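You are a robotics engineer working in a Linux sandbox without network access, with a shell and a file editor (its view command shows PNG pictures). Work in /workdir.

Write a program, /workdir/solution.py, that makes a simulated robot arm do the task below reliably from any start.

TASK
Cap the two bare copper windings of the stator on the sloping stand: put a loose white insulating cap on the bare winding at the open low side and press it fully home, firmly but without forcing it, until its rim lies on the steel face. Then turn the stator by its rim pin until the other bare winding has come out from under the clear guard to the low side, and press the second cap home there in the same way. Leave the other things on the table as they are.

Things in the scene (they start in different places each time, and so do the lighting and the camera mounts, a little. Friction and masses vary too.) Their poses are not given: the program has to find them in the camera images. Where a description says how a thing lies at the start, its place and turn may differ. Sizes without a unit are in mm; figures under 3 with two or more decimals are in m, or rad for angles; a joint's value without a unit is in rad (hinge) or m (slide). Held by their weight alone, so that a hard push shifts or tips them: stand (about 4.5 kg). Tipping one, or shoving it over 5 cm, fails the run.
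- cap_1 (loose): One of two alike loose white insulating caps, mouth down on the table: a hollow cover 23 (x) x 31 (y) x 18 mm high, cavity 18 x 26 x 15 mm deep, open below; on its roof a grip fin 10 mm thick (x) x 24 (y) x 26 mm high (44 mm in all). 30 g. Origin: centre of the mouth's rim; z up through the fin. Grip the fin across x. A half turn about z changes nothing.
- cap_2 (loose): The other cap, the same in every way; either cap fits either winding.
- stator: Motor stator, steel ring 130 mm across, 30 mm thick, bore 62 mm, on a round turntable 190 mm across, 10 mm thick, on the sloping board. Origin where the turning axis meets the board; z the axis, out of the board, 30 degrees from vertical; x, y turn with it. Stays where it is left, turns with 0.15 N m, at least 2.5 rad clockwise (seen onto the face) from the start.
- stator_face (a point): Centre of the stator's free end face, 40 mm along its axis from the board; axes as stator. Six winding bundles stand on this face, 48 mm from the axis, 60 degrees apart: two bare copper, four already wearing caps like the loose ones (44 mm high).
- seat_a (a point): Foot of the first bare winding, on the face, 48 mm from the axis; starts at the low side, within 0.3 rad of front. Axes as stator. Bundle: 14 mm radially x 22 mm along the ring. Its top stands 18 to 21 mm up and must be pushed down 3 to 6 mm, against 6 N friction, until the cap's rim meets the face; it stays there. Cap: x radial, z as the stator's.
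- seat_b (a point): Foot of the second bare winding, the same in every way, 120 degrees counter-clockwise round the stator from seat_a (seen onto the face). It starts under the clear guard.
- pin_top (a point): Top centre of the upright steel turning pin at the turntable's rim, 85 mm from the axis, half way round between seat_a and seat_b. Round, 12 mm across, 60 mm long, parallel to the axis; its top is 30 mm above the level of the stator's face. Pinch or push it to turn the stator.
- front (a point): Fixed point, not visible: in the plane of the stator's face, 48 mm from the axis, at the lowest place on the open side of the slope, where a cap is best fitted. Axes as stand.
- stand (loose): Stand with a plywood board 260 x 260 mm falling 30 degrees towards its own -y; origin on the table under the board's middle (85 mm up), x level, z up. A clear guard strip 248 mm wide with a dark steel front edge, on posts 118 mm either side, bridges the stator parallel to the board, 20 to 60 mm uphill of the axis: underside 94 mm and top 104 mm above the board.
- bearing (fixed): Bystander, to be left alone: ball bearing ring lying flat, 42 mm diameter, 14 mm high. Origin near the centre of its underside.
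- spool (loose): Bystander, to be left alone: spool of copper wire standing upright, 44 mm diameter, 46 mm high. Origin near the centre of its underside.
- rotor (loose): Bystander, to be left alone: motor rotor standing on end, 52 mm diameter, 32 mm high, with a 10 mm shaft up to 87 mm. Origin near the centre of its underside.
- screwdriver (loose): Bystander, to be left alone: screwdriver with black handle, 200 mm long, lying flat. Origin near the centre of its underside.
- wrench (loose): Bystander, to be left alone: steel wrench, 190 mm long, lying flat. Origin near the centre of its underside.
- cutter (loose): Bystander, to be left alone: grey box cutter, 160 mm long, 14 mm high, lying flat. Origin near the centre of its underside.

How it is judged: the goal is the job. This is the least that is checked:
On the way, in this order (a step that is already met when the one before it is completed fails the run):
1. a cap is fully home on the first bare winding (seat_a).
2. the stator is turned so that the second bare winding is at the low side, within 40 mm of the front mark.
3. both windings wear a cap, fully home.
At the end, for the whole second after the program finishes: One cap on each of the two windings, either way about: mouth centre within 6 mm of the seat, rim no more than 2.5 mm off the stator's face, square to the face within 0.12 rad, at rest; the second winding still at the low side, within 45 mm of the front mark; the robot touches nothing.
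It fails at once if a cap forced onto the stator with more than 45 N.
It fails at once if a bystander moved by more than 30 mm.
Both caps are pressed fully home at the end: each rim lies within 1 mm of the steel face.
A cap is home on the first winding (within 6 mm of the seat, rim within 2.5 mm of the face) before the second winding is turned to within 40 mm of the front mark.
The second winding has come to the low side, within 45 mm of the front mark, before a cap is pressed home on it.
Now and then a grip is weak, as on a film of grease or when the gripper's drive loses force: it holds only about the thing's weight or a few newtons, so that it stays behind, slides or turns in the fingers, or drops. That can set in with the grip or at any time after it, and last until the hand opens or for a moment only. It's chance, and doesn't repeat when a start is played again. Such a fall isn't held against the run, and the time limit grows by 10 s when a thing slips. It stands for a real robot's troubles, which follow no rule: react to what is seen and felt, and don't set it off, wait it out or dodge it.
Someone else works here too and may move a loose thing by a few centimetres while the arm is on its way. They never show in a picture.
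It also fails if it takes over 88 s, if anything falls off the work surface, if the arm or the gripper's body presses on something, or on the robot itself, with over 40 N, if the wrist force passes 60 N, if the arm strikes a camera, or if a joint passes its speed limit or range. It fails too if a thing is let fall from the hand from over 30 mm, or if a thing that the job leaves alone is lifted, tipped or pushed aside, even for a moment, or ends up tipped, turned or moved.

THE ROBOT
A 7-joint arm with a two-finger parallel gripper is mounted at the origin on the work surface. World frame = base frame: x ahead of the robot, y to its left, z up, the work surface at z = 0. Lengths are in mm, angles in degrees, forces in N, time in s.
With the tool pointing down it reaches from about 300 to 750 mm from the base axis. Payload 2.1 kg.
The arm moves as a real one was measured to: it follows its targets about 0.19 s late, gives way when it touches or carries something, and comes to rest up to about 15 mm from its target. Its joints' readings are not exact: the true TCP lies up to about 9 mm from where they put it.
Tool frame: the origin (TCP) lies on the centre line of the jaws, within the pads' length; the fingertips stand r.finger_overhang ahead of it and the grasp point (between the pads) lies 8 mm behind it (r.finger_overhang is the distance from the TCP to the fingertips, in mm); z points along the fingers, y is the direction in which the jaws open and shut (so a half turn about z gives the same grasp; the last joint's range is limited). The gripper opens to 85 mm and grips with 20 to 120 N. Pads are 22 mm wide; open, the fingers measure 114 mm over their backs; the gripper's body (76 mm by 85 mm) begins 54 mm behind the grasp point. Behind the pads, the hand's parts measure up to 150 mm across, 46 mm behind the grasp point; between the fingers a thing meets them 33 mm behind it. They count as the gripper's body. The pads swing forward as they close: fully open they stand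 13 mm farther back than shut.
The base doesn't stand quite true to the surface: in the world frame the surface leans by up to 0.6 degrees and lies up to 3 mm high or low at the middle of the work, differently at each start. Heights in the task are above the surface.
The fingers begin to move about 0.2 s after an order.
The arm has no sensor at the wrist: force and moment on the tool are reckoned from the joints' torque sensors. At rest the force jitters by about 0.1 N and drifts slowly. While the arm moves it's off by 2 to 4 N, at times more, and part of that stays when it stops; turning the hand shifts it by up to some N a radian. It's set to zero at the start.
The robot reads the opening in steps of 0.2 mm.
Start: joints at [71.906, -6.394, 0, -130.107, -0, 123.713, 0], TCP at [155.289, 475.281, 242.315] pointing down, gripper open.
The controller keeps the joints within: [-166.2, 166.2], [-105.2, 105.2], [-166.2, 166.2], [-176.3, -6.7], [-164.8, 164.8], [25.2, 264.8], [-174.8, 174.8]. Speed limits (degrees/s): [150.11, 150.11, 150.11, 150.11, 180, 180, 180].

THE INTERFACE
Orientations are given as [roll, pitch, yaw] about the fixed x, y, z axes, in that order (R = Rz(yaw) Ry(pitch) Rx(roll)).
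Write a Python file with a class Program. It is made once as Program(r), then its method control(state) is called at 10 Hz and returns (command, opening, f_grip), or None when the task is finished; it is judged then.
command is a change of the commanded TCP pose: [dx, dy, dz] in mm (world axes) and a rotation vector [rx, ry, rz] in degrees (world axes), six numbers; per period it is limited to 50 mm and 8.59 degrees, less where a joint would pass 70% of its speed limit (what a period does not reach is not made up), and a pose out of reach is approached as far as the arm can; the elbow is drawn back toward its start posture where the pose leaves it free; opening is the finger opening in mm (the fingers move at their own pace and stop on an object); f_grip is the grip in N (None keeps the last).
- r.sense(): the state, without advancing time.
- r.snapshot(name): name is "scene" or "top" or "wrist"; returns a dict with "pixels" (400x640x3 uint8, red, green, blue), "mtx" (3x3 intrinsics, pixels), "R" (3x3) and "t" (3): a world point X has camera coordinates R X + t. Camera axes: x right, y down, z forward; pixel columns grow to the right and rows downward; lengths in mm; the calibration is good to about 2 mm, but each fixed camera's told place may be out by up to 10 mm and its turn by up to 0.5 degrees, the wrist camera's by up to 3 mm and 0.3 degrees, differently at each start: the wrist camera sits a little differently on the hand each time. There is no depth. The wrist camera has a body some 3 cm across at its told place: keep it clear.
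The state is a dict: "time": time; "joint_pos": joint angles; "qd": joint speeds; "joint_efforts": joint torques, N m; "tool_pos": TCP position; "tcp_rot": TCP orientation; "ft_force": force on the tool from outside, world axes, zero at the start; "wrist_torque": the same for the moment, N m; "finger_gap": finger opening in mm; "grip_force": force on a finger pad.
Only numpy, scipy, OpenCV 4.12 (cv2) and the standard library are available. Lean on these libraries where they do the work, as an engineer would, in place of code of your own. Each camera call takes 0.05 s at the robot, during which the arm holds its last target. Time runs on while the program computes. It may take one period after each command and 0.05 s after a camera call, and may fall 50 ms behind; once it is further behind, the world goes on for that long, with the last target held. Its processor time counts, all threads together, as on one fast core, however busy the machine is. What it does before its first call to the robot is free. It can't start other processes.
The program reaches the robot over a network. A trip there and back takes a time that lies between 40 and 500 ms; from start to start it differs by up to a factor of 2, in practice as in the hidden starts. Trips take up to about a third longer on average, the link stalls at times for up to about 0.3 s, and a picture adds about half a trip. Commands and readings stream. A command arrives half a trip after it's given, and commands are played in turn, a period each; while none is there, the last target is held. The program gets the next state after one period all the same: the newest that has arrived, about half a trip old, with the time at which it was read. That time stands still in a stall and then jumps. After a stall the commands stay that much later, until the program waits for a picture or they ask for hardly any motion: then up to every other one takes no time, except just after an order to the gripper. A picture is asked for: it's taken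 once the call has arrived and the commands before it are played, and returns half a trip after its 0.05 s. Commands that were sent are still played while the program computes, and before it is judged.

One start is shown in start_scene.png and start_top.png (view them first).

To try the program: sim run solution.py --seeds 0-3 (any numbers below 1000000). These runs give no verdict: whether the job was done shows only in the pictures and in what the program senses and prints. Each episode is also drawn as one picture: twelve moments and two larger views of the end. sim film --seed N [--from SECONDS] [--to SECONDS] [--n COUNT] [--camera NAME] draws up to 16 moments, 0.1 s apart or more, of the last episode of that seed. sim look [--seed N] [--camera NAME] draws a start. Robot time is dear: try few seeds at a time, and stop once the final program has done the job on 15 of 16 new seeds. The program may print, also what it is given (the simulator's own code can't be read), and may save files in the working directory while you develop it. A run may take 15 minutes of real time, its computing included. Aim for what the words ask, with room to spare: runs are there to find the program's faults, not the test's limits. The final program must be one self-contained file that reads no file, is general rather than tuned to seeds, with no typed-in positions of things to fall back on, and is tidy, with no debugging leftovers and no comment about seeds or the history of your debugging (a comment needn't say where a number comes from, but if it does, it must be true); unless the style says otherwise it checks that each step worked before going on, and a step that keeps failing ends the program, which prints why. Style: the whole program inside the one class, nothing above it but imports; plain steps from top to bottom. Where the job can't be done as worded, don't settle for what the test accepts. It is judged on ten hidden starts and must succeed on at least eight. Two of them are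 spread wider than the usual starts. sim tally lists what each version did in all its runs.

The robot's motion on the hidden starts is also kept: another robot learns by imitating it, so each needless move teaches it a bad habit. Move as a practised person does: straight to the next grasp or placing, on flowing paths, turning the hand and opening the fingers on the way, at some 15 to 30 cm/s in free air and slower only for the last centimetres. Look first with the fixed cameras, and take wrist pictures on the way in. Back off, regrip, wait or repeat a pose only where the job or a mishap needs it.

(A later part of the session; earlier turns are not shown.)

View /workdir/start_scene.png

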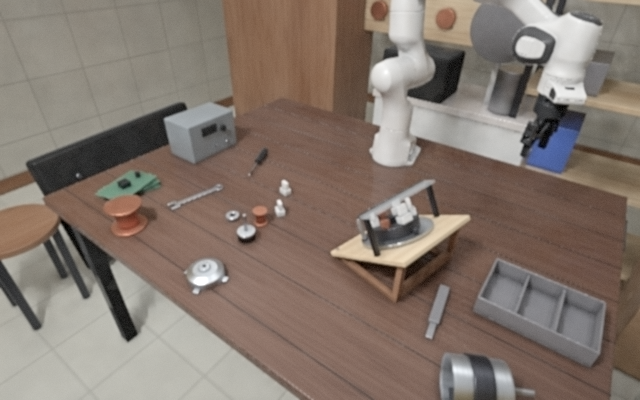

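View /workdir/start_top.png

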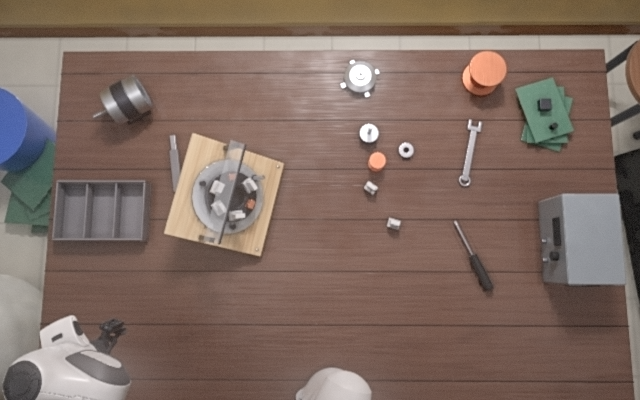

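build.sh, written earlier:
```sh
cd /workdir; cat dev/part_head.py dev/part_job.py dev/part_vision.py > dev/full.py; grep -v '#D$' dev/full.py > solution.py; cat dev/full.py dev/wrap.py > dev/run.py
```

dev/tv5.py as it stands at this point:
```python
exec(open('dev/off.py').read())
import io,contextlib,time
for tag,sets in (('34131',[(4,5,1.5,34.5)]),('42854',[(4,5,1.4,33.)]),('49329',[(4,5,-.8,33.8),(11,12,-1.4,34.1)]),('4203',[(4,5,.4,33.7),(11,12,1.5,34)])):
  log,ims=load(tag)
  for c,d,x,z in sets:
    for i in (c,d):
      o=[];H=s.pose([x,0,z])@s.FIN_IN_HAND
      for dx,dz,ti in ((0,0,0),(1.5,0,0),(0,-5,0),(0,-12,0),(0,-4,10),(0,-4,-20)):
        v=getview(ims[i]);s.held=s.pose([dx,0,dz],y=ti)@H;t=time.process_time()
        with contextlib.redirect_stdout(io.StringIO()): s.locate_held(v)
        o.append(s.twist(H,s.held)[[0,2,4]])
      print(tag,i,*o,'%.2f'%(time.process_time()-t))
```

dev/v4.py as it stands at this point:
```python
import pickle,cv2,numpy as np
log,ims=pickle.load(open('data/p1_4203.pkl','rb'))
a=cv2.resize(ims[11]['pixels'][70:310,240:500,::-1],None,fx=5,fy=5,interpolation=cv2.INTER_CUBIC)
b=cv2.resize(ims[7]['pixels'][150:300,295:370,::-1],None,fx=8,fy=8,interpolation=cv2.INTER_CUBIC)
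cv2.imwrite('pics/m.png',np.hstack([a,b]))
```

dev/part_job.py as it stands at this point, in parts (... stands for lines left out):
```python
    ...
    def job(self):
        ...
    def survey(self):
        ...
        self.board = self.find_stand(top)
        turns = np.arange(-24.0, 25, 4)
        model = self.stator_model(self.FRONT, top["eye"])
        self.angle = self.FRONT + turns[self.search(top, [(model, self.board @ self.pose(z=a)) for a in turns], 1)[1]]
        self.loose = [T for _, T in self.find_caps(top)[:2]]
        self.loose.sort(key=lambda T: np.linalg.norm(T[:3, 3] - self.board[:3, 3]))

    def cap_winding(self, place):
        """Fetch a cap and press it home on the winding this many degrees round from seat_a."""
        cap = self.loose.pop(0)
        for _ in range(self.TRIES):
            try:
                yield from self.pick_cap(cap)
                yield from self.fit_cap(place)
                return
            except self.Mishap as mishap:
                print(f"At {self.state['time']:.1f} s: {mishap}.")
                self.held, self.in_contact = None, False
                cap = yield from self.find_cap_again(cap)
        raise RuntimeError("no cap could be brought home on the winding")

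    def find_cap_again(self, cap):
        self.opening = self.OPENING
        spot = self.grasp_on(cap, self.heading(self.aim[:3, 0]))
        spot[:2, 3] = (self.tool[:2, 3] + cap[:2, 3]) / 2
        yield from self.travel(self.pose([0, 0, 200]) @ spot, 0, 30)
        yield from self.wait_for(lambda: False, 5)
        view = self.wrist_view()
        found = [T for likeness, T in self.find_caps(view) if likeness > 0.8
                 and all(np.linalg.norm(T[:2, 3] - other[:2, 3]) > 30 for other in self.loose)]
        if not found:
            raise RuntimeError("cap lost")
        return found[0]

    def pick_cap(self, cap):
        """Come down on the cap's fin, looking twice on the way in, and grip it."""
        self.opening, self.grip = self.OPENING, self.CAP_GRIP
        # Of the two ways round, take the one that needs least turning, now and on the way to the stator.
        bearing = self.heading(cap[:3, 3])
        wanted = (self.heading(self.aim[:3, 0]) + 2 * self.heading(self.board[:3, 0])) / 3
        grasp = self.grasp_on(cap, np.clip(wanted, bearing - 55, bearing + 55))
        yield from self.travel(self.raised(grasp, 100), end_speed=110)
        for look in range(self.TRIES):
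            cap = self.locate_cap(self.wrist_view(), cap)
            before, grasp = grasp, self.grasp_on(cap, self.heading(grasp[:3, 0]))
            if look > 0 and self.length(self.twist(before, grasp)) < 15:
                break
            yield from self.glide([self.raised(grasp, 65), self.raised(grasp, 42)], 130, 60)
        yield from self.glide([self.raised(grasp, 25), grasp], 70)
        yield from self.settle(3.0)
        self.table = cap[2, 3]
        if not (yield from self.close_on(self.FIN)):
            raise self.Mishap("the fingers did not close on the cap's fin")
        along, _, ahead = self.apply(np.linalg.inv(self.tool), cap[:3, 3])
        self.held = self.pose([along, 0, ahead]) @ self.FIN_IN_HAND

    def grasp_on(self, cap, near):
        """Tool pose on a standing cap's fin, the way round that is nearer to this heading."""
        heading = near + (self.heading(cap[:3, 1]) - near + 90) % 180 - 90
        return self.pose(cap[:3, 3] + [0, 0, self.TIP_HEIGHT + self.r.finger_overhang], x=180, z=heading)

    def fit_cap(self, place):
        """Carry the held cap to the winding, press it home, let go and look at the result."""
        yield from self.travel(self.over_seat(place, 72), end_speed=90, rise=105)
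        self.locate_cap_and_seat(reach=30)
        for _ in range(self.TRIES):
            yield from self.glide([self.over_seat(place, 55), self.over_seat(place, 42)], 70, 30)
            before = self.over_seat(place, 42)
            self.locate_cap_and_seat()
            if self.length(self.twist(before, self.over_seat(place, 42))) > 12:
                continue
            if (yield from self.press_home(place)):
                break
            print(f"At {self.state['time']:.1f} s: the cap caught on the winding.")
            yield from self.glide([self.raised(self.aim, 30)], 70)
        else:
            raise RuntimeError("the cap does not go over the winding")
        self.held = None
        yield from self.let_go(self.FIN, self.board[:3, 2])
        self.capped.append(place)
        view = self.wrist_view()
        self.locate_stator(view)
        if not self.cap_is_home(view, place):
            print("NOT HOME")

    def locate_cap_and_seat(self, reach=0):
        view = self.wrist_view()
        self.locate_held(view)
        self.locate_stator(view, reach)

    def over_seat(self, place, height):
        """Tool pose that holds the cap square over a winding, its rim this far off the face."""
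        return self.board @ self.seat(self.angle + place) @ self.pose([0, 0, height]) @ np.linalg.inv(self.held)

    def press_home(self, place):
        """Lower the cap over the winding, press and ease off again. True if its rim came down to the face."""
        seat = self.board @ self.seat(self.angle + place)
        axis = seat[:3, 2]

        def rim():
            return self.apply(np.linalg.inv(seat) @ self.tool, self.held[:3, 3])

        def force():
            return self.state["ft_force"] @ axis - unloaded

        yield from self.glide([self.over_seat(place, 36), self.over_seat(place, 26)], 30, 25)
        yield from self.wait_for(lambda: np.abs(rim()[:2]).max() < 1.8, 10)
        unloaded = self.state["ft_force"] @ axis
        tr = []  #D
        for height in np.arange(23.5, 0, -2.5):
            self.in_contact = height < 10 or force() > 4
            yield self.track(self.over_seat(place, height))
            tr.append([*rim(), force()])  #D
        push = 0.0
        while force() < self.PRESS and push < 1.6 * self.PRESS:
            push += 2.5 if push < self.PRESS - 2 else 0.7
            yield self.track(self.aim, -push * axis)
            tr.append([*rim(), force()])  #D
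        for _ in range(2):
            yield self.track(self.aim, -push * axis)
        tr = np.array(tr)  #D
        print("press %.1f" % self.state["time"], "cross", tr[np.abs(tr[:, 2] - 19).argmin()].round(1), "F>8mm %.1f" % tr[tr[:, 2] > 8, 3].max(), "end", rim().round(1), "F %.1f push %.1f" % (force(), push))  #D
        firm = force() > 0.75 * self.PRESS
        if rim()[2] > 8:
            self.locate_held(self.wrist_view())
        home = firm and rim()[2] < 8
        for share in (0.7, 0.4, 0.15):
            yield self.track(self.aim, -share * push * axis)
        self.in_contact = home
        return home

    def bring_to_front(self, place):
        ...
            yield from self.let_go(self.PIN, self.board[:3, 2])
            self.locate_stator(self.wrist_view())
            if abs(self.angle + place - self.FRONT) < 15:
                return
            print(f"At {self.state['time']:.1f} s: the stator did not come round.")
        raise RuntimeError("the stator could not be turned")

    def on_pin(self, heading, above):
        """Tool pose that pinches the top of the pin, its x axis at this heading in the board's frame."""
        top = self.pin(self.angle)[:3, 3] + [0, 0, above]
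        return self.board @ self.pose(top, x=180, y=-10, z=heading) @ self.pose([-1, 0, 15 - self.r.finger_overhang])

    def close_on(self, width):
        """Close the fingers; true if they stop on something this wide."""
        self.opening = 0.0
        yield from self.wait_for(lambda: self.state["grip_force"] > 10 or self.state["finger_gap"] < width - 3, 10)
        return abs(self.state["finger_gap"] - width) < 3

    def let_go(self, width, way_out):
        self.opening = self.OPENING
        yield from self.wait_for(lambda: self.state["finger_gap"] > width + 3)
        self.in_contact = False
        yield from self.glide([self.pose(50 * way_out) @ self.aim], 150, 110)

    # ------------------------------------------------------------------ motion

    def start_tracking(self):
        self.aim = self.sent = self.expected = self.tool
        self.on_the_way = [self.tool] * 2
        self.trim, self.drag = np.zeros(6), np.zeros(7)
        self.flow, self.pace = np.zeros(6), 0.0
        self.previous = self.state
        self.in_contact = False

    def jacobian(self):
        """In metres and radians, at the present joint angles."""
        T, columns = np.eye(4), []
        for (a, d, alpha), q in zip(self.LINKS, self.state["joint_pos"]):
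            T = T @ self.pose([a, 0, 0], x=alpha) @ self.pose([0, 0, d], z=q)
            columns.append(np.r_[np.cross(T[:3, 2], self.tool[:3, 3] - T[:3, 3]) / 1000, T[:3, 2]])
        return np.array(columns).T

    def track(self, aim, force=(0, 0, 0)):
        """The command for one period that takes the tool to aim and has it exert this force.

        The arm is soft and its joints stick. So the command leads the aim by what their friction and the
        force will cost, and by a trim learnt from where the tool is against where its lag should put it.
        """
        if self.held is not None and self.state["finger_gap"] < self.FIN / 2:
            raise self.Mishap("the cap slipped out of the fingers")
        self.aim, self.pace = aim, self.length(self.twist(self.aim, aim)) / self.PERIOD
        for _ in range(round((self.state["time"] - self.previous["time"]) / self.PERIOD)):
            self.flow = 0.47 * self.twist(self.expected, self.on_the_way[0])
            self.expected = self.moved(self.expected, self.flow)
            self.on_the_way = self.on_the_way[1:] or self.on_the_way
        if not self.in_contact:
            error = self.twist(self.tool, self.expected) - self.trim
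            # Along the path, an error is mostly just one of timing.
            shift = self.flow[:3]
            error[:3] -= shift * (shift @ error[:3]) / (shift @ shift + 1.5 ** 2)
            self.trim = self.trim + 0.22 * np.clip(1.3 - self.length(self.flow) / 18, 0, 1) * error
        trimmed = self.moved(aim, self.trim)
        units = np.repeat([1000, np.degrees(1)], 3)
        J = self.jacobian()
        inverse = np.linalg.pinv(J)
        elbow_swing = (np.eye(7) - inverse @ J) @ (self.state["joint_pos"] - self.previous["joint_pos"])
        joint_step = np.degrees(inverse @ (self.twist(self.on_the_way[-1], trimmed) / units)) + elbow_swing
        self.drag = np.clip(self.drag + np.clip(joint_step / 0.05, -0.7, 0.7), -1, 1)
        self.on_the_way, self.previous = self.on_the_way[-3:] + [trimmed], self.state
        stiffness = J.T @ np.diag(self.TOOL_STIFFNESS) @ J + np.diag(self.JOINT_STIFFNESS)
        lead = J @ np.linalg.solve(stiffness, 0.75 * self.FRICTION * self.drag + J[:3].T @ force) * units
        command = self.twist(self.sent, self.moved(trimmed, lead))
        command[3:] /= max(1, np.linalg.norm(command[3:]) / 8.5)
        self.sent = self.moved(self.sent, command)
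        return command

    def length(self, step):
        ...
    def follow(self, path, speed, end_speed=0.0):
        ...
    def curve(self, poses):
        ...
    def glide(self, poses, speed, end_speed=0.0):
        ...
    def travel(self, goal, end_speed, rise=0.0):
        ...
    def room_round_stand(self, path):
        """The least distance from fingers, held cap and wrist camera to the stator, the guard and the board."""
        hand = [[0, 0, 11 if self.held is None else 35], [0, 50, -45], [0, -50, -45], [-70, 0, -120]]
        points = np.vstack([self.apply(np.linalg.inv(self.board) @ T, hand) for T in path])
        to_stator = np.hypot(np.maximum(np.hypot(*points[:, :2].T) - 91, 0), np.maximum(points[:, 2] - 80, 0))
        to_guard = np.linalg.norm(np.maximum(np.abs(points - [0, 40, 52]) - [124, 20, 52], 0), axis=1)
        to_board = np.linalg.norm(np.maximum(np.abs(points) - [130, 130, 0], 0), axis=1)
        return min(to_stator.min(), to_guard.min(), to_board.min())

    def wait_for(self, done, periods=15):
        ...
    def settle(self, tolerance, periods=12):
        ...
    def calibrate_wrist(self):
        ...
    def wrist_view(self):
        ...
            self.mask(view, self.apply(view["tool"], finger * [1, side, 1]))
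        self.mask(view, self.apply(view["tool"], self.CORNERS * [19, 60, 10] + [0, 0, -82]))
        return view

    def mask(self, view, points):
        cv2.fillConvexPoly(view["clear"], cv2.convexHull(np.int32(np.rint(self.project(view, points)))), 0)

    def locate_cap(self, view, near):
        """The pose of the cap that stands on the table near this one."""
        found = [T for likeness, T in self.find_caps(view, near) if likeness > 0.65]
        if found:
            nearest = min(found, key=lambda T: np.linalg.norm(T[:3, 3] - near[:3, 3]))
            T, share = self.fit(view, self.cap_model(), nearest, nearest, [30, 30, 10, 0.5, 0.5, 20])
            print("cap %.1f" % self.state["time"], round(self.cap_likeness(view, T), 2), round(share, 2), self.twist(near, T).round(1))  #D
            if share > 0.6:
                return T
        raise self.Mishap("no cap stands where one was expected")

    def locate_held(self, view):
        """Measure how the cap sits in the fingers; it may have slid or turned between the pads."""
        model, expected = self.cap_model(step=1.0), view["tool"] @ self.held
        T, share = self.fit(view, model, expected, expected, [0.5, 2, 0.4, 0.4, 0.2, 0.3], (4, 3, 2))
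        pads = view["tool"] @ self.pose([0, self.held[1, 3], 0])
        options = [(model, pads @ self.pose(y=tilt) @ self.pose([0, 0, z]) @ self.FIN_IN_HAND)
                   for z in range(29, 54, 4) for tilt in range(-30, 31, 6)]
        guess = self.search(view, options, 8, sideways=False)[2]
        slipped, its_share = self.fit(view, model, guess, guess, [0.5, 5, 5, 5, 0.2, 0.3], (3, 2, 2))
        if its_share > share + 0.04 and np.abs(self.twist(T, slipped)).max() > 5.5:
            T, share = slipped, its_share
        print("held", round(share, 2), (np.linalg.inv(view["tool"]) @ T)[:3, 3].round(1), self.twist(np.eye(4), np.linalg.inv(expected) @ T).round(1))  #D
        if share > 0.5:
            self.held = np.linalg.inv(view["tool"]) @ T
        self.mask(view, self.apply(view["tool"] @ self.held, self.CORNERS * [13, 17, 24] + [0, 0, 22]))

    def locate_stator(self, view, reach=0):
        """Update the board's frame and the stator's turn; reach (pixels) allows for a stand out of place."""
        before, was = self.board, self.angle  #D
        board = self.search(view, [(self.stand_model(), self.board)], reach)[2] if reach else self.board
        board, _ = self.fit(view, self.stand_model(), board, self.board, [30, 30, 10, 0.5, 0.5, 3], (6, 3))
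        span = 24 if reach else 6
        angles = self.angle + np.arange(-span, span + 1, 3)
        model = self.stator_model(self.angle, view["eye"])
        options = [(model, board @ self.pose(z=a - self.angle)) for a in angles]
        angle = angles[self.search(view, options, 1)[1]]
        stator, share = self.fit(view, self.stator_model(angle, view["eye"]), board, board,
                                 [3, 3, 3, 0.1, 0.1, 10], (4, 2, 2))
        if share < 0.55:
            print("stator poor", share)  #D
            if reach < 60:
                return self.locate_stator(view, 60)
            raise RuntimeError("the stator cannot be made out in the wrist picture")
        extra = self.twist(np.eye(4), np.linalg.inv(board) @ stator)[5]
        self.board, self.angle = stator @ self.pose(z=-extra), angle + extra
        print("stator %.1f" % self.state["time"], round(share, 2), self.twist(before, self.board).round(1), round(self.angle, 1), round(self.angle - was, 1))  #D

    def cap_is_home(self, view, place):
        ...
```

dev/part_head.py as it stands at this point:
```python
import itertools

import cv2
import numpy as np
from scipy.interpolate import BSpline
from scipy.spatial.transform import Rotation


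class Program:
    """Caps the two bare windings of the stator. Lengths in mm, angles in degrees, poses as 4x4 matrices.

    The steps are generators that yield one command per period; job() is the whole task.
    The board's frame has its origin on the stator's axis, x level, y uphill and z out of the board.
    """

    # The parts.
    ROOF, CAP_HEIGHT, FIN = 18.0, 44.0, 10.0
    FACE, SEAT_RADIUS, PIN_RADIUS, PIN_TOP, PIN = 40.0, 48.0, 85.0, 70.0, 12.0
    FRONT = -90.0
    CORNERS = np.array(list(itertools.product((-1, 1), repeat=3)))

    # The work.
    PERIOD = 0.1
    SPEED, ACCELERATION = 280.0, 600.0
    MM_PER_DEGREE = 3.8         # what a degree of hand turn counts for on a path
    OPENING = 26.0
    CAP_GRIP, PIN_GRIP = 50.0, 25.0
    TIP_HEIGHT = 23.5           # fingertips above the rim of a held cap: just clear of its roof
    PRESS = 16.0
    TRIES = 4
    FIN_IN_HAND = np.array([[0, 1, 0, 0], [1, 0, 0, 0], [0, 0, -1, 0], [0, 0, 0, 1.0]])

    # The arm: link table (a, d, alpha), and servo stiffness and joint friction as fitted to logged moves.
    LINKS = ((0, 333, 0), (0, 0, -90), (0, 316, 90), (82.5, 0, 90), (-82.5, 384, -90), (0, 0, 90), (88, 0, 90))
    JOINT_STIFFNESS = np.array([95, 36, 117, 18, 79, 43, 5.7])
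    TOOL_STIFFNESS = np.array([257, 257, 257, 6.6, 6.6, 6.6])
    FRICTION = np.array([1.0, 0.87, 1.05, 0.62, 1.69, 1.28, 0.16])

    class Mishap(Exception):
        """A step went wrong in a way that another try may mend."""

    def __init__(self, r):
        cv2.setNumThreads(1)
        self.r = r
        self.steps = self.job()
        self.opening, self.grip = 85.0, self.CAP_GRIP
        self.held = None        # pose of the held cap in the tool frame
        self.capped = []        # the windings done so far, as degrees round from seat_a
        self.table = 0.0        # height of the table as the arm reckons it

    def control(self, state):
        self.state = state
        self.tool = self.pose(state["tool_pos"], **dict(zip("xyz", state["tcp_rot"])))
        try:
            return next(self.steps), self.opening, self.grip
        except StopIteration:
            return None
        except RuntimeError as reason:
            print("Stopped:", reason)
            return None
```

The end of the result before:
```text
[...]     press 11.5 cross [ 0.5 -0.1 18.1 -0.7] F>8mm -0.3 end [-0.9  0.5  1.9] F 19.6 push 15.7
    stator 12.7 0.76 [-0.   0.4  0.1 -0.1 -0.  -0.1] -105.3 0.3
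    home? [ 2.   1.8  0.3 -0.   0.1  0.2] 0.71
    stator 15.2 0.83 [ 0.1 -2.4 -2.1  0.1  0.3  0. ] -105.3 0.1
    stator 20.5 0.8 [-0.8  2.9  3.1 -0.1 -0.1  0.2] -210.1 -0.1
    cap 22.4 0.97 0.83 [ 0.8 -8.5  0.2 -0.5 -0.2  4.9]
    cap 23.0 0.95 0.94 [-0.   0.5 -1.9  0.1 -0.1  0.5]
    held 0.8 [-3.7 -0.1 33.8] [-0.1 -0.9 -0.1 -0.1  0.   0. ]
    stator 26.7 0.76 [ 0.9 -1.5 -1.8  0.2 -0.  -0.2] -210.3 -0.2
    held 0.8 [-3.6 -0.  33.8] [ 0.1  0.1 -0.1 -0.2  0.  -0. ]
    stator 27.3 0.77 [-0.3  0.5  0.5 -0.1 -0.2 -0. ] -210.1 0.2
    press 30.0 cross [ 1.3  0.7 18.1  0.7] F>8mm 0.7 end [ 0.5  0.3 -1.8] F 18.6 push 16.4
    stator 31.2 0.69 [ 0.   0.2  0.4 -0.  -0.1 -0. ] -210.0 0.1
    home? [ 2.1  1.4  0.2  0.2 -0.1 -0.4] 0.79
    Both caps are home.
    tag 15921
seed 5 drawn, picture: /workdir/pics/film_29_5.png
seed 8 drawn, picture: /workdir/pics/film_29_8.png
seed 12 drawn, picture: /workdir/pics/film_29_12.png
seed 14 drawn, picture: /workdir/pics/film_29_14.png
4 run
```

```bash
cd /workdir; cp data/r_34131.pkl keep/r_34131b.pkl; cp data/r_42854.pkl keep/r_42854b.pkl; cat > dev/v6.py <<'E'
exec(open('dev/off.py').read())
log,ims=load(sys.argv[1]);out=[]
for i in map(int,sys.argv[2:]):
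    v=getview(ims[i]);I=v['pixels'][...,::-1].copy()
    for o in s.white_patches(v): cv2.polylines(I,[np.int32(o)],True,(255,0,0))
    f=s.find_caps(v)
    for l,T in f[:3]:
        T2,sh=s.fit(v,s.cap_model(),T,T,[30,30,10,.5,.5,20]);print(i,round(l,2),T[:3,3],sh,s.cap_likeness(v,T2))
        for u in s.seen_edges(v,s.cap_model(),T2)[1]: I[int(u[1]+.5),int(u[0]+.5)]=(0,255,0)
    out.append(np.vstack([cv2.resize(x,None,fx=1.5,fy=1.5,interpolation=cv2.INTER_NEAREST) for x in (v['pixels'][...,::-1],I)]))
cv2.imwrite('pics/m.png',np.hstack(out))
E
python3 dev/v6.py 42854b 9 10
```

View /workdir/pics/m.png

```text
9 0.61 [ 502.5 -325.1    0.9] 0.8854166666666666 0.6807664873985952
9 0.6 [ 536.8 -108.3    0.3] 0.3157894736842105 0.599249116913902
9 0.6 [ 674.  -198.8    0.9] 0.3581081081081081 0.5940375143999665
10 0.79 [ 502.1 -326.8    0.8] 0.907563025210084 0.8127503852452336
10 0.7 [ 545.3 -109.5    1.8] 0.31496062992125984 0.7102291392384654
10 0.32 [ 449.6 -640.    -0. ] 0.0 0.31891720492678693
```

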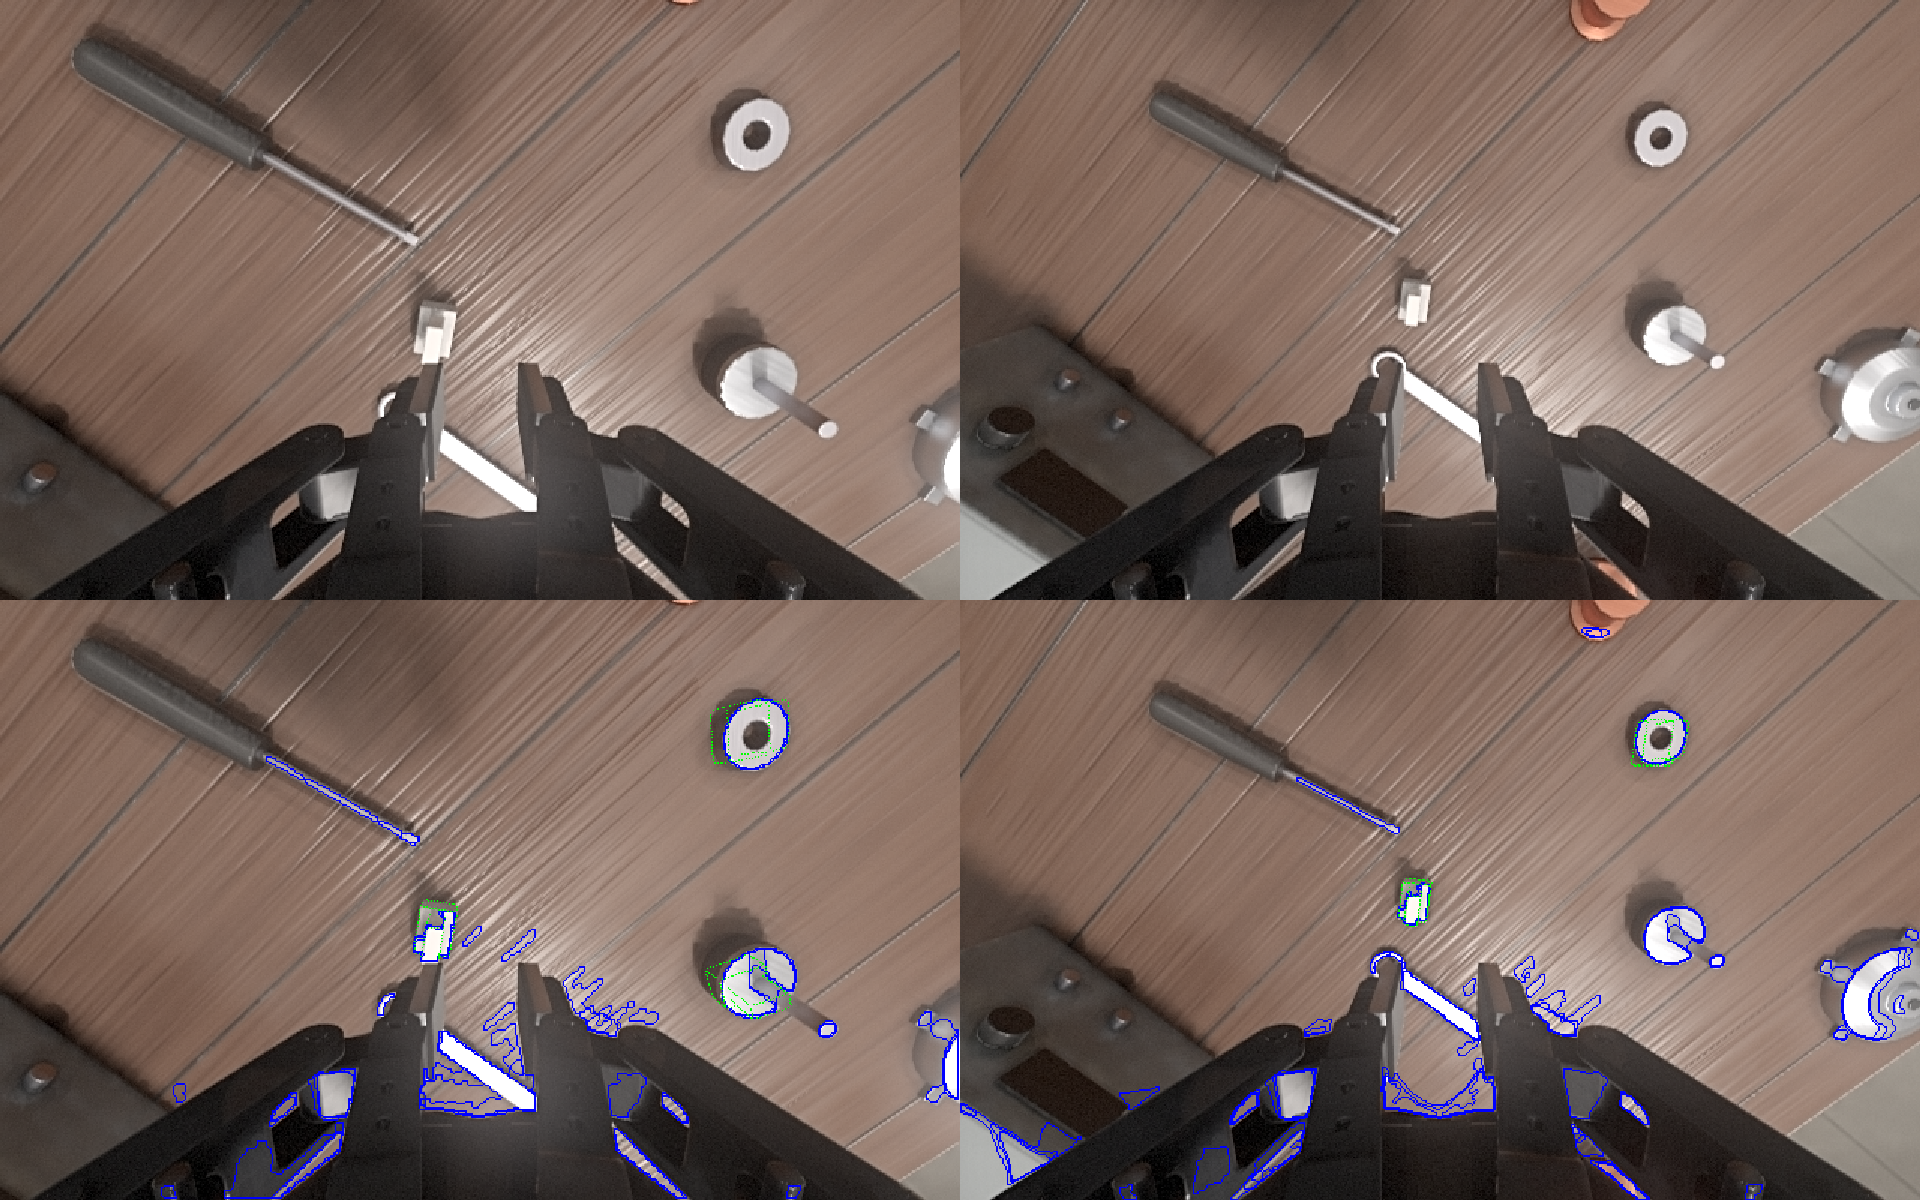

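```bash
cd /workdir; python3 - <<'E'
s=open('dev/part_job.py').read()
def rep(a,b,new):
    global s
    i=s.index(a);j=s.index(b,i) if b else len(s);s=s[:i]+new+s[j:]
rep("    def cap_winding","    def pick_cap",'''    def cap_winding(self, place):
        """Fetch a cap and press it home on the winding this many degrees round from seat_a."""
        cap = self.loose.pop(0)
        on_winding = False
        for _ in range(self.TRIES):
            try:
                if on_winding:
                    yield from self.grip_on_winding(place)
                else:
                    yield from self.pick_cap(cap)
                    yield from self.travel(self.over_seat(place, 72), end_speed=90, rise=105)
                    self.locate_cap_and_seat(reach=30)
                    yield from self.lower_cap(place)
                yield from self.press_home(place)
                yield from self.let_go(self.board[:3, 2])
                height = self.height_on_winding(place)
                if height is None or height > 5:
                    raise self.Mishap("the cap is not home")
                self.capped.append(place)
                return
            except self.Mishap as mishap:
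                self.report(mishap)
            at_winding = np.linalg.norm(self.tool[:3, 3] - (self.board @ self.seat(self.angle + place))[:3, 3]) < 110
            yield from self.let_go(-self.aim[:3, 2], 0)
            on_winding = at_winding and self.height_on_winding(place) is not None
            if not on_winding:
                cap = yield from self.find_cap_again(cap)
        raise RuntimeError("no cap could be brought home on the winding")

    def report(self, mishap):
        print(f"At {self.state['time']:.1f} s {mishap}.")

    def find_cap_again(self, cap):
        """Look for a cap that stayed behind or fell: from here, then from higher up over where it may be."""
        middle = (self.tool[:2, 3] + cap[:2, 3]) / 2
        overlook = self.pose([*middle, 260], x=180, z=self.heading(middle))
        for goal in (None, overlook @ self.pose([60, 0, 0]), overlook @ self.pose([-90, 0, 0])):
            if goal is not None:
                yield from self.travel(goal, 0)
            view = self.wrist_view()
            for _, guess in self.find_caps(view)[:5]:
                found = self.check_cap(view, guess)
                if found is not None and all(np.linalg.norm(T[:2, 3] - found[:2, 3]) > 45 for T in self.loose):
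                    return found
        raise RuntimeError("the lost cap is not standing anywhere in sight")

''')
s=s.replace('''            cap = self.locate_cap(self.wrist_view(), cap)
            before, grasp''','''            seen = self.locate_cap(cap)
            if seen is None:
                yield from self.settle(5.0)
                seen = self.locate_cap(cap)
            if seen is None:
                raise self.Mishap("no cap stands where one was expected")
            cap = seen
            before, grasp''')
s=s.replace('''        if not (yield from self.close_on(self.FIN)):
            raise self.Mishap("the fingers did not close on the cap's fin")
''','''        yield from self.close_on(self.FIN)
''')
rep("    def fit_cap","    def locate_cap_and_seat",'''    def grip_on_winding(self, place):
        """Take hold again of a cap that sits on the winding."""
        self.held = self.pose([0, 0, self.TIP_HEIGHT + self.r.finger_overhang]) @ self.FIN_IN_HAND
        yield from self.glide([self.over_seat(place, 30), self.over_seat(place, 4)], 60)
        yield from self.settle(3.0)
        yield from self.close_on(self.FIN)

''')
rep("    def press_home","    def on_pin",'''    def rim(self, place):
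        """Where the middle of the held cap's rim is, in the frame of the winding's seat."""
        return self.apply(np.linalg.inv(self.board @ self.seat(self.angle + place)) @ self.tool, self.held[:3, 3])

    def lower_cap(self, place):
        """Line the cap up with a last look, and slide it slowly down over the winding."""
        for _ in range(self.TRIES):
            yield from self.glide([self.over_seat(place, 55), self.over_seat(place, 42)], 70, 30)
            self.locate_cap_and_seat()
            if self.length(self.twist(self.aim, self.over_seat(place, 42))) < 12:
                break
        yield from self.glide([self.over_seat(place, 36), self.over_seat(place, 26)], 30, 25)
        yield from self.wait_for(lambda: np.abs(self.rim(place)[:2]).max() < 1.8, 10)
        self.unloaded = self.state["ft_force"]
        tr = []  #D
        for height in np.arange(23.5, 0, -2.5):
            self.in_contact = height < 10 or self.pressure() > 4
            yield self.track(self.over_seat(place, height))
            tr.append([*self.rim(place), self.pressure()])  #D
        tr = np.array(tr)  #D
        print("cross", tr[np.abs(tr[:, 2] - 19).argmin()].round(1), "F>9mm %.1f" % tr[tr[:, 2] > 9, 3].max())  #D

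    def pressure(self):
        return (self.state["ft_force"] - self.unloaded) @ self.board[:3, 2]

    def press_home(self, place):
        """Press until the face pushes back firmly, then ease off. A cap caught high is lifted and tried again."""
        for _ in range(self.TRIES):
            push, down = 0.0, -self.board[:3, 2]
            while self.pressure() < self.PRESS and push < 1.7 * self.PRESS:
                push += 2.5 if push < self.PRESS - 2 else 0.7
                yield self.track(self.aim, push * down)
            for _ in range(2):
                yield self.track(self.aim, push * down)
            firm = self.pressure() > 0.75 * self.PRESS
            print("press %.1f" % self.state["time"], "end", self.rim(place).round(1), "F %.1f push %.1f" % (self.pressure(), push))  #D
            if self.rim(place)[2] > 8:
                self.locate_held(self.wrist_view())
            home = firm and self.rim(place)[2] < 8
            for share in (0.7, 0.4, 0.15):
                yield self.track(self.aim, share * push * down)
            if home:
                return
            self.report("the cap caught on the winding")
            self.in_contact = False
            yield from self.glide([self.raised(self.aim, 50)], 90)
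            yield from self.lower_cap(place)
        raise RuntimeError("the cap does not go down over the winding")

    def bring_to_front(self, place):
        """Turn the stator by its pin until this winding is at the low side."""
        self.grip = self.PIN_GRIP
        for _ in range(self.TRIES):
            try:
                yield from self.pinch_pin()
                yield from self.swing_pin(self.FRONT - place - self.angle)
            except self.Mishap as mishap:
                self.report(mishap)
            yield from self.let_go(self.board[:3, 2])
            self.locate_stator(self.wrist_view(), span=27)
            if abs(self.angle + place - self.FRONT) < 15:
                return
            self.report("the winding has not come to the low side")
        raise RuntimeError("the stator could not be turned")

    def pinch_pin(self):
        # The hand will turn with the pin, so it is first wound the other way: until the jaws face along
        # the pin's path, or as far as the guard and the last joint allow.
        heading = self.heading(self.board[:3, :3].T @ self.tool[:3, 0])
        heading = min(self.angle + 240, 125, heading + self.state["joint_pos"][6] + 160)
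        yield from self.glide([self.raised(self.aim, 15), self.on_pin(heading, 70), self.on_pin(heading, 42)],
                              self.SPEED, 50)
        self.locate_stator(self.wrist_view())
        yield from self.glide([self.on_pin(heading, 22), self.on_pin(heading, 0)], 60)
        yield from self.settle(3.0)
        yield from self.close_on(self.PIN)

    def swing_pin(self, turn):
        """Take the pinched pin round the axis; a little farther than asked, as the soft arm stops short."""
        on_board = np.linalg.inv(self.board) @ self.aim
        arc = [self.board @ self.pose(z=a) @ on_board for a in np.linspace(0, turn + 4 * np.sign(turn), 60)]
        self.in_contact = True
        for command in itertools.chain(self.follow(arc, 240), self.settle(3.0, 2)):
            hand = self.heading(self.apply(np.linalg.inv(self.board), self.tool[:3, 3]))
            self.angle += (hand - 60 - self.angle + 180) % 360 - 180
            yield command

''')
s=s.replace('''"""Tool pose that pinches the top of the pin, its x axis at this heading in the board's frame."""''','''"""Tool pose on the pin's top, leaning away from the guard, its x axis at this heading on the board."""''')
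rep("    def close_on","    # ------------------------------------------------------------------ motion",'''    def close_on(self, width):
        """Close the fingers and check that they stop on something this wide."""
        self.opening = 0.0
        yield from self.wait_for(lambda: self.state["grip_force"] > 10 or self.state["finger_gap"] < width - 3, 10)
        if abs(self.state["finger_gap"] - width) > 3:
            raise self.Mishap(f"the fingers closed to {self.state['finger_gap']:.0f} mm instead of {width:.0f}")
        self.gripped = width

    def let_go(self, way_out, end_speed=110):
        self.opening, self.gripped = self.OPENING, 0.0
        yield from self.wait_for(lambda: self.state["finger_gap"] > 14)
        self.in_contact = False
        yield from self.glide([self.pose(50 * way_out) @ self.aim], 150, end_speed)

''')
s=s.replace('''        if self.held is not None and self.state["finger_gap"] < self.FIN / 2:
            raise self.Mishap("the cap slipped out of the fingers")
''','''        self.watch()
''')
s=s.replace("    def track(",'''    def watch(self):
        """Break off a move when the fingers lose what they hold or the hand runs into something."""
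        if self.state["finger_gap"] < self.gripped / 2:
            self.gripped = 0.0
            raise self.Mishap("the grip slipped")
        knock = np.linalg.norm(self.state["ft_force"]) > (38 if self.in_contact else 25)
        if knock and self.state["time"] > self.knocked + 1.5:
            self.aim, self.knocked = self.tool, self.state["time"]
            raise self.Mishap("the hand ran into something")

    def track(''')
s=s.replace("        command[3:] /= max(1, np.linalg.norm(command[3:]) / 8.5)\n","        command /= max(1, np.linalg.norm(command[:3]) / 40, np.linalg.norm(command[3:]) / 8.5)\n")
s=s.replace("        self.in_contact = False\n\n    def jacobian","        self.in_contact, self.knocked = False, -np.inf\n        self.unloaded = self.state[\"ft_force\"]\n\n    def jacobian")
s=s.replace("11 if self.held is None else 35","35 if self.gripped else 11")
rep("    def locate_cap(self","    def locate_held",'''    def check_cap(self, view, guess):
        """The exact pose of a cap that stands about at this guess, or None if that is no cap."""
        # Edges are placed in linear light here: otherwise white spreads and the cap seems nearer.
        linear = dict(view, smooth=cv2.GaussianBlur(np.float32(view["pixels"]) ** 2 / 255, (0, 0), 0.7))
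        T, share = self.fit(linear, self.cap_model(), guess, guess, [30, 30, 10, 0.5, 0.5, 20])
        print("cap %.1f" % self.state["time"], round(self.cap_likeness(view, T), 2), round(share, 2), T[:3, 3].round(1))  #D
        return T if share > 0.55 and self.cap_likeness(view, T) > 0.45 and abs(T[2, 3] - self.table) < 20 else None

    def locate_cap(self, near):
        """The pose of the cap that stands on the table near this one, or None."""
        view = self.wrist_view()
        guesses = [T for likeness, T in self.find_caps(view, near) if likeness > 0.45]
        for guess in sorted(guesses, key=lambda T: np.linalg.norm(T[:3, 3] - near[:3, 3])):
            if (cap := self.check_cap(view, guess)) is not None:
                return cap
        options = [(self.cap_model(), near @ self.pose(z=a)) for a in range(-30, 31, 10)]
        return self.check_cap(view, self.search(view, options, 50)[2])

''')
rep("    def locate_stator",None,'''    def locate_stator(self, view, reach=0, span=6):
        """Update the board's frame and the stator's turn, which may be out by reach pixels and span degrees."""
        before, was = self.board, self.angle  #D
        best = self.fit_stator(view, reach, span)
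        if best[0] < 0.62:
            best = max(best, self.fit_stator(view, 60, 45), key=lambda result: result[0])
        if best[0] < 0.45:
            raise RuntimeError("the stator cannot be made out in the wrist picture")
        _, self.board, self.angle = best
        print("stator %.1f" % self.state["time"], round(best[0], 2), self.twist(before, self.board).round(1), round(self.angle, 1), round(self.angle - was, 1))  #D

    def fit_stator(self, view, reach, span):
        """The share of edges met, the board's frame and seat_a's angle."""
        stand = self.stand_model()
        board = self.search(view, [(stand, self.board)], reach)[2] if reach else self.board
        board, _ = self.fit(view, stand, board, self.board, [30, 30, 10, 0.5, 0.5, 3], (6, 3))
        turns = np.arange(-span, span + 1, 3)
        model = self.stator_model(self.angle, view["eye"])
        angle = self.angle + turns[self.search(view, [(model, board @ self.pose(z=a)) for a in turns], 1)[1]]
        stator, share = self.fit(view, self.stator_model(angle, view["eye"]), board, board,
                                 [3, 3, 3, 0.1, 0.1, 10], (4, 2, 2))
        extra = self.twist(np.eye(4), np.linalg.inv(board) @ stator)[5]
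        return share, stator @ self.pose(z=-extra), angle + extra

    def height_on_winding(self, place):
        """How far off the face the rim of a cap on this winding is, or None if there is no cap on it."""
        view = self.wrist_view()
        self.locate_stator(view)
        seat = self.board @ self.seat(self.angle + place)
        resting = seat @ self.pose([2, 0, 0])       # let go, a cap slides downhill by its play
        T, share = self.fit(view, self.cap_model(), resting, resting, [3, 3, 5, 0.5, 0.5, 5])
        x, y, height = self.apply(np.linalg.inv(seat), T[:3, 3])
        print("home?", np.round([x, y, height], 1), round(share, 2))  #D
        return height if share > 0.5 and np.hypot(x, y) < 5 else None

''')
s=s.replace("self.locate_stator(view, reach)","self.locate_stator(view, reach, 24 if reach else 6)")
open('dev/part_job.py','w').write(s)
s=open('dev/part_head.py').read()
s=s.replace("        self.held = None        # pose of the held cap in the tool frame\n","        self.gripped = 0.0      # width of what the fingers hold\n        self.held = None        # pose of the cap last gripped, in the tool frame\n")
s=s.replace("except RuntimeError as reason","except (RuntimeError, self.Mishap) as reason")
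open('dev/part_head.py','w').write(s)
E
sh dev/build.sh; cp data/r_9037.pkl data/r_15921.pkl keep/; cat > dev/tv6.py <<'E'
exec(open('dev/off.py').read())
import io,contextlib,time
rng=np.random.default_rng(0)
for tag in sys.argv[1:]:
  log,ims=load(tag)
  for i,im in enumerate(ims):
    if i<2 or im['name']!='wrist': continue
    v=getview(im);B,A=s.board,s.angle
    if abs(v['tool'][2,2])>.95:
        s.table=0
        o=[]
        for k in range(4):
          near=s.pose([*v['tool'][:2,3],0],z=s.heading(v['tool'][:3,0])+90)@s.pose([*rng.normal(0,10,2),0]);r.d=im
          if k>1: s.find_caps=lambda *a:[]
          with contextlib.redirect_stdout(io.StringIO()): c=s.locate_cap(near)
          o.append(None if c is None else c[:3,3]);s.__dict__.pop('find_caps',None)
        print(tag,i,'cap',*o);continue
    o=[]
    for d,da,rs in ((0,0,(0,6)),(3,3,(0,6)),(30,0,(0,6)),(0,30,(0,6)),(25,15,(30,24)),(35,35,(60,45))):
        s.board=s.pose([*(d*np.array([np.cos(a:=rng.uniform(0,7)),np.sin(a)])),0])@B;s.angle=A+da*rng.choice([-1,1]);t=time.process_time()
        sh,b,a=s.fit_stator(v,*rs);o.append('%.2f %4.1f %4.1f|'%(sh,np.linalg.norm(s.twist(B,b)[:3]),abs(a-A)))
    print(tag,i,*o,'%.2f'%(time.process_time()-t))
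E
OMP_NUM_THREADS=1 python3 dev/tv6.py 34131b 42854b 9037
```

```text
34131b 2 cap [690.7 -48.3   6.4] [690.7 -48.3   6.4] [690.7 -48.3   6.2] [690.8 -48.3   6. ]
34131b 3 cap [690.2 -47.5   3.5] [690.2 -47.5   3.5] [690.2 -47.5   3.5] [690.2 -47.5   3.5]
34131b 4 0.67  0.4  0.2| 0.65  0.4  0.2| 0.24 26.1  0.6| 0.46  0.5 32.6| 0.64  0.4  0.2| 0.26 14.7  1.2| 0.08
34131b 5 0.75  0.1  0.1| 0.74  0.2  0.1| 0.23 32.1  2.5| 0.42  0.1 25.1| 0.75  0.1  0.1| 0.72  0.4  0.2| 0.09
34131b 6 0.78  0.0  0.0| 0.79  0.1  0.0| 0.21 30.8  0.1| 0.46  0.3 26.8| 0.29 16.7  0.8| 0.31 12.7 58.2| 0.07
34131b 7 0.79  0.1  0.0| 0.79  0.4  0.1| 0.24 26.7  4.1| 0.48  0.3 36.3| 0.34 13.7  0.4| 0.23 31.8 41.5| 0.08
34131b 8 0.76  0.1  0.1| 0.76  0.1  0.1| 0.17 33.9  6.9| 0.44  0.7 30.3| 0.76  0.2  0.2| 0.23 22.2 31.6| 0.07
34131b 9 cap [ 556.2 -148.6    0.9] [ 556.2 -148.6    0.9] [ 555.9 -148.2    2.5] [ 556.  -148.3    2.1]
34131b 10 cap [ 555.7 -147.5    0.3] [ 555.7 -147.5    0.3] [ 555.6 -147.4    0.7] [ 555.8 -147.6   -0. ]
34131b 11 0.69  0.1  0.0| 0.70  0.1  0.0| 0.23 30.3  0.8| 0.44  0.2 35.8| 0.69  0.0  0.1| 0.31 16.1  0.5| 0.08
34131b 12 0.72  0.1  0.0| 0.71  0.1  0.0| 0.20 34.8  4.0| 0.40  0.6 36.1| 0.29 14.9  0.6| 0.28 22.5  5.9| 0.10
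34131b 13 0.68  0.0  0.0| 0.66  0.0  0.0| 0.22 28.6  1.0| 0.43  0.4 36.1| 0.64  0.5  0.2| 0.27 16.8  0.5| 0.08
42854b 2 cap [ 568.1 -168.5    2.1] [ 568.1 -168.5    2.1] [ 568.1 -168.5    2.2] [ 568.1 -168.5    2.1]
42854b 3 cap [ 567.7 -167.8    0.3] [ 567.7 -167.8    0.3] [ 567.7 -167.8    0.3] [ 567.7 -167.8    0.4]
42854b 4 0.69  0.3  0.0| 0.69  0.3  0.0| 0.23 31.5  8.0| 0.47  0.8 27.1| 0.25 16.5  5.1| 0.20 20.1 56.3| 0.07
42854b 5 0.77  0.1  0.1| 0.77  0.1  0.2| 0.19 29.5  6.2| 0.43  0.4 37.1| 0.24 16.7 11.4| 0.76  0.2  0.2| 0.06
42854b 6 0.76  0.0  0.0| 0.77  0.0  0.0| 0.24 27.6  1.9| 0.45  0.5 32.2| 0.26 31.2  0.4| 0.31  5.9 55.1| 0.07
42854b 7 0.75  0.1  0.1| 0.74  0.1  0.1| 0.17 30.5  2.2| 0.43  0.9 28.8| 0.34  9.3  0.7| 0.66  0.2  0.4| 0.06
42854b 8 0.66  2.2  0.2| 0.68  1.7  0.1| 0.17 31.6  6.1| 0.44  1.7 30.4| 0.67  2.0  0.3| 0.68  0.5  0.1| 0.07
42854b 9 cap [ 502.6 -325.2   -0. ] [ 502.6 -325.2   -0. ] [ 502.4 -325.     0.8] [ 502.5 -325.1    0.4]
42854b 10 cap [ 502.2 -326.9    0.4] [ 502.2 -326.9    0.4] [ 502.  -326.6    1.9] [ 502.  -326.6    1.7]
9037 2 cap [482.6 -70.9  -0.1] [482.6 -70.9  -0.1] [482.5 -71.    0.2] [482.5 -71.    0.3]
9037 3 cap [482.3 -70.   -1. ] [482.3 -70.   -1. ] [482.3 -70.   -1. ] [482.2 -70.   -0.8]
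9037 4 0.74  0.1  0.0| 0.74  0.1  0.0| 0.23 29.7  7.5| 0.43  0.2 31.2| 0.71  0.3  0.1| 0.33 20.0 59.0| 0.07
9037 5 0.74  0.1  0.1| 0.75  0.1  0.1| 0.19 24.9  7.2| 0.46  0.2 29.8| 0.71  0.3  0.1| 0.75  0.2  0.0| 0.06
9037 6 0.77  0.1  0.0| 0.77  0.1  0.0| 0.26 28.9  5.9| 0.41  0.6 36.9| 0.69  0.4  0.1| 0.26 19.8 59.2| 0.08
9037 7 0.77  0.1  0.0| 0.77  0.1  0.0| 0.32 34.3  4.1| 0.53  0.4 29.1| 0.78  0.1  0.0| 0.77  0.3  0.1| 0.08
9037 8 0.76  0.5  0.5| 0.72  0.4  0.4| 0.16 28.9  3.1| 0.51  0.5 25.3| 0.27 20.7  7.4| 0.22 23.6  0.7| 0.08
9037 9 cap [ 527.9 -148.9   -1.1] [ 527.9 -148.9   -1.1] [ 527.8 -149.1   -0.6] [ 527.9 -148.9   -1.1]
9037 10 cap [ 528.2 -147.2   -2. ] [ 528.2 -147.2   -2. ] [ 528.2 -147.3   -1.8] [ 528.2 -147.3   -1.9]
9037 11 0.77  0.1  0.0| 0.77  0.1  0.0| 0.24 33.9  7.5| 0.43  0.4 23.8| 0.66  1.5  0.2| 0.75  0.0  0.1| 0.07
9037 12 0.73  0.1  0.0| 0.71  0.1  0.0| 0.19 32.1  4.8| 0.44  0.7 23.5| 0.28 11.4  5.4| 0.73  0.1  0.1| 0.07
9037 13 0.75  0.1  0.0| 0.75  0.1  0.0| 0.28 30.5  7.0| 0.46  0.3 29.0| 0.75  0.1  0.0| 0.48  9.6  0.8| 0.07
```

```bash
cd /workdir; python3 - <<'E'
s=open('dev/part_job.py').read()
s=s.replace('''        board = self.search(view, [(stand, self.board)], reach)[2] if reach else self.board
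        board, _ = self.fit(view, stand, board, self.board, [30, 30, 10, 0.5, 0.5, 3], (6, 3))
''','''        board = self.board
        if reach:
            shifts = np.arange(-reach, reach + 1, 15)
            options = [(stand, self.pose(shift) @ board) for shift in itertools.product(shifts, shifts, (-6, 3))]
            board = self.search(view, options, 10)[2]
        board, _ = self.fit(view, stand, board, self.board, [30, 30, 10, 0.5, 0.5, 3], (8, 5, 3))
''').replace("by reach pixels and","by reach mm and").replace("best[0] < 0.45","best[0] < 0.53").replace("self.fit_stator(view, 60, 45)","self.fit_stator(view, 45, 45)").replace("reach=30","reach=15")
open('dev/part_job.py','w').write(s)
E
sh dev/build.sh; sed -i 's/((0,0,(0,6)),.*(60,45)))/((8,0,(0,6)),(20,15,(15,24)),(25,15,(15,24)),(30,15,(45,45)),(40,20,(45,45)),(50,30,(45,45)))/; s/,0\])@B;/,rng.uniform(-6,6)])@B@s.pose(z=0);s.board=s.moved(s.board,np.r_[0,0,0,0,0,rng.uniform(-3,3)]);/; s/        s.table=0/        continue/' dev/tv6.py; OMP_NUM_THREADS=1 python3 dev/tv6.py 34131b 42854b 9037 15921
```

```text
34131b 4 0.64  0.6  0.2| 0.65  0.3  0.2| 0.65  0.1  0.1| 0.64  0.6  0.2| 0.65  0.2  0.1| 0.64  0.6  0.2| 0.13
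34131b 5 0.74  0.1  0.1| 0.75  0.2  0.0| 0.73  0.1  0.0| 0.75  0.2  0.0| 0.77  0.2  0.0| 0.76  0.2  0.1| 0.13
34131b 6 0.78  0.1  0.0| 0.78  0.0  0.0| 0.78  0.0  0.0| 0.78  0.1  0.0| 0.76  0.1  0.0| 0.78  0.1  0.0| 0.13
34131b 7 0.34  7.5  4.4| 0.76  0.5  0.1| 0.42  7.1  0.1| 0.79  0.3  0.0| 0.80  0.4  0.1| 0.78  0.3  0.2| 0.11
34131b 8 0.68  1.6  0.7| 0.69  1.8  0.2| 0.69  1.5  0.1| 0.71  2.3  0.2| 0.72  0.1  0.0| 0.73  0.4  0.0| 0.10
34131b 11 0.69  0.4  0.0| 0.70  0.4  0.2| 0.69  0.2  0.0| 0.69  0.3  0.0| 0.71  0.1  0.1| 0.71  0.2  0.1| 0.11
34131b 12 0.75  0.6  0.0| 0.70  0.1  0.2| 0.72  0.2  0.1| 0.73  0.2  0.1| 0.57  0.2  1.8| 0.74  0.3  0.2| 0.11
34131b 13 0.45  0.7  2.4| 0.68  0.1  0.0| 0.68  0.2  0.0| 0.65  0.1  0.1| 0.67  0.2  0.0| 0.65  0.2  0.0| 0.12
42854b 4 0.70  0.2  0.0| 0.69  0.5  0.0| 0.67  0.4  0.0| 0.71  0.2  0.0| 0.69  0.2  0.0| 0.68  0.3  0.0| 0.11
42854b 5 0.53  4.4  1.1| 0.78  0.0  0.1| 0.78  0.2  0.1| 0.68  1.5  0.2| 0.80  0.0  0.1| 0.79  0.1  0.1| 0.11
42854b 6 0.78  0.1  0.0| 0.76  0.1  0.0| 0.75  0.1  0.0| 0.75  0.1  0.0| 0.77  0.1  0.0| 0.76  0.0  0.0| 0.12
42854b 7 0.75  0.1  0.1| 0.72  0.1  0.1| 0.72  0.2  0.2| 0.69  0.0  0.3| 0.69  0.1  0.3| 0.69  0.2  0.4| 0.13
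42854b 8 0.18  4.6  6.4| 0.68  1.8  0.2| 0.62  2.0  0.5| 0.67  2.3  0.3| 0.64  2.8  0.5| 0.61  2.3  0.7| 0.13
9037 4 0.69  0.3  0.0| 0.70  0.3  0.0| 0.72  0.3  0.0| 0.77  0.1  0.0| 0.75  0.2  0.1| 0.75  0.1  0.0| 0.12
9037 5 0.77  0.2  0.1| 0.73  0.2  0.1| 0.74  0.1  0.1| 0.72  0.1  0.1| 0.76  0.2  0.1| 0.74  0.1  0.1| 0.12
9037 6 0.47  2.6  3.8| 0.76  0.1  0.0| 0.76  0.1  0.0| 0.75  0.1  0.0| 0.78  0.1  0.0| 0.75  0.1  0.0| 0.12
9037 7 0.76  0.1  0.0| 0.78  0.2  0.1| 0.78  0.1  0.1| 0.77  0.2  0.0| 0.74  0.1  0.0| 0.75  0.1  0.0| 0.13
9037 8 0.74  0.7  0.5| 0.75  0.6  0.5| 0.74  0.4  0.5| 0.75  0.4  0.5| 0.77  0.2  0.6| 0.74  0.6  0.4| 0.10
9037 11 0.77  0.2  0.0| 0.72  0.2  0.0| 0.76  0.1  0.0| 0.73  0.2  0.0| 0.71  0.1  0.0| 0.77  0.1  0.0| 0.12
9037 12 0.71  0.1  0.0| 0.71  0.1  0.0| 0.71  0.2  0.1| 0.71  0.1  0.1| 0.74  0.1  0.0| 0.72  0.1  0.1| 0.12
9037 13 0.74  0.1  0.1| 0.75  0.1  0.0| 0.75  0.1  0.0| 0.75  0.1  0.0| 0.75  0.1  0.0| 0.74  0.1  0.0| 0.14
15921 4 0.72  0.3  0.2| 0.75  0.1  0.0| 0.77  0.3  0.0| 0.77  0.2  0.0| 0.78  0.0  0.0| 0.76  0.2  0.0| 0.12
15921 5 0.76  0.2  0.1| 0.74  0.1  0.0| 0.74  0.7  0.1| 0.75  0.2  0.1| 0.77  0.2  0.0| 0.77  0.1  0.0| 0.13
15921 6 0.78  0.2  0.2| 0.74  0.0  0.0| 0.76  0.0  0.0| 0.75  0.0  0.0| 0.76  0.1  0.1| 0.76  0.1  0.0| 0.12
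15921 7 0.82  0.2  0.0| 0.83  0.3  0.1| 0.82  0.3  0.0| 0.78  0.4  0.1| 0.79  0.2  0.1| 0.81  0.2  0.1| 0.11
15921 8 0.87  0.5  0.0| 0.82  1.6  0.1| 0.86  1.0  0.0| 0.86  0.9  0.1| 0.90  0.7  0.1| 0.76  1.1  0.0| 0.11
15921 11 0.73  0.0  0.0| 0.74  0.1  0.1| 0.75  0.2  0.1| 0.73  0.0  0.1| 0.73  0.3  0.1| 0.73  0.0  0.0| 0.17
15921 12 0.42  2.7  4.3| 0.73  0.2  0.1| 0.74  0.1  0.2| 0.73  0.0  0.1| 0.76  0.1  0.0| 0.73  0.2  0.0| 0.19
15921 13 0.36  2.2  2.8| 0.67  0.0  0.0| 0.69  0.1  0.0| 0.69  0.1  0.0| 0.72  0.3  0.0| 0.70  0.2  0.0| 0.12
```

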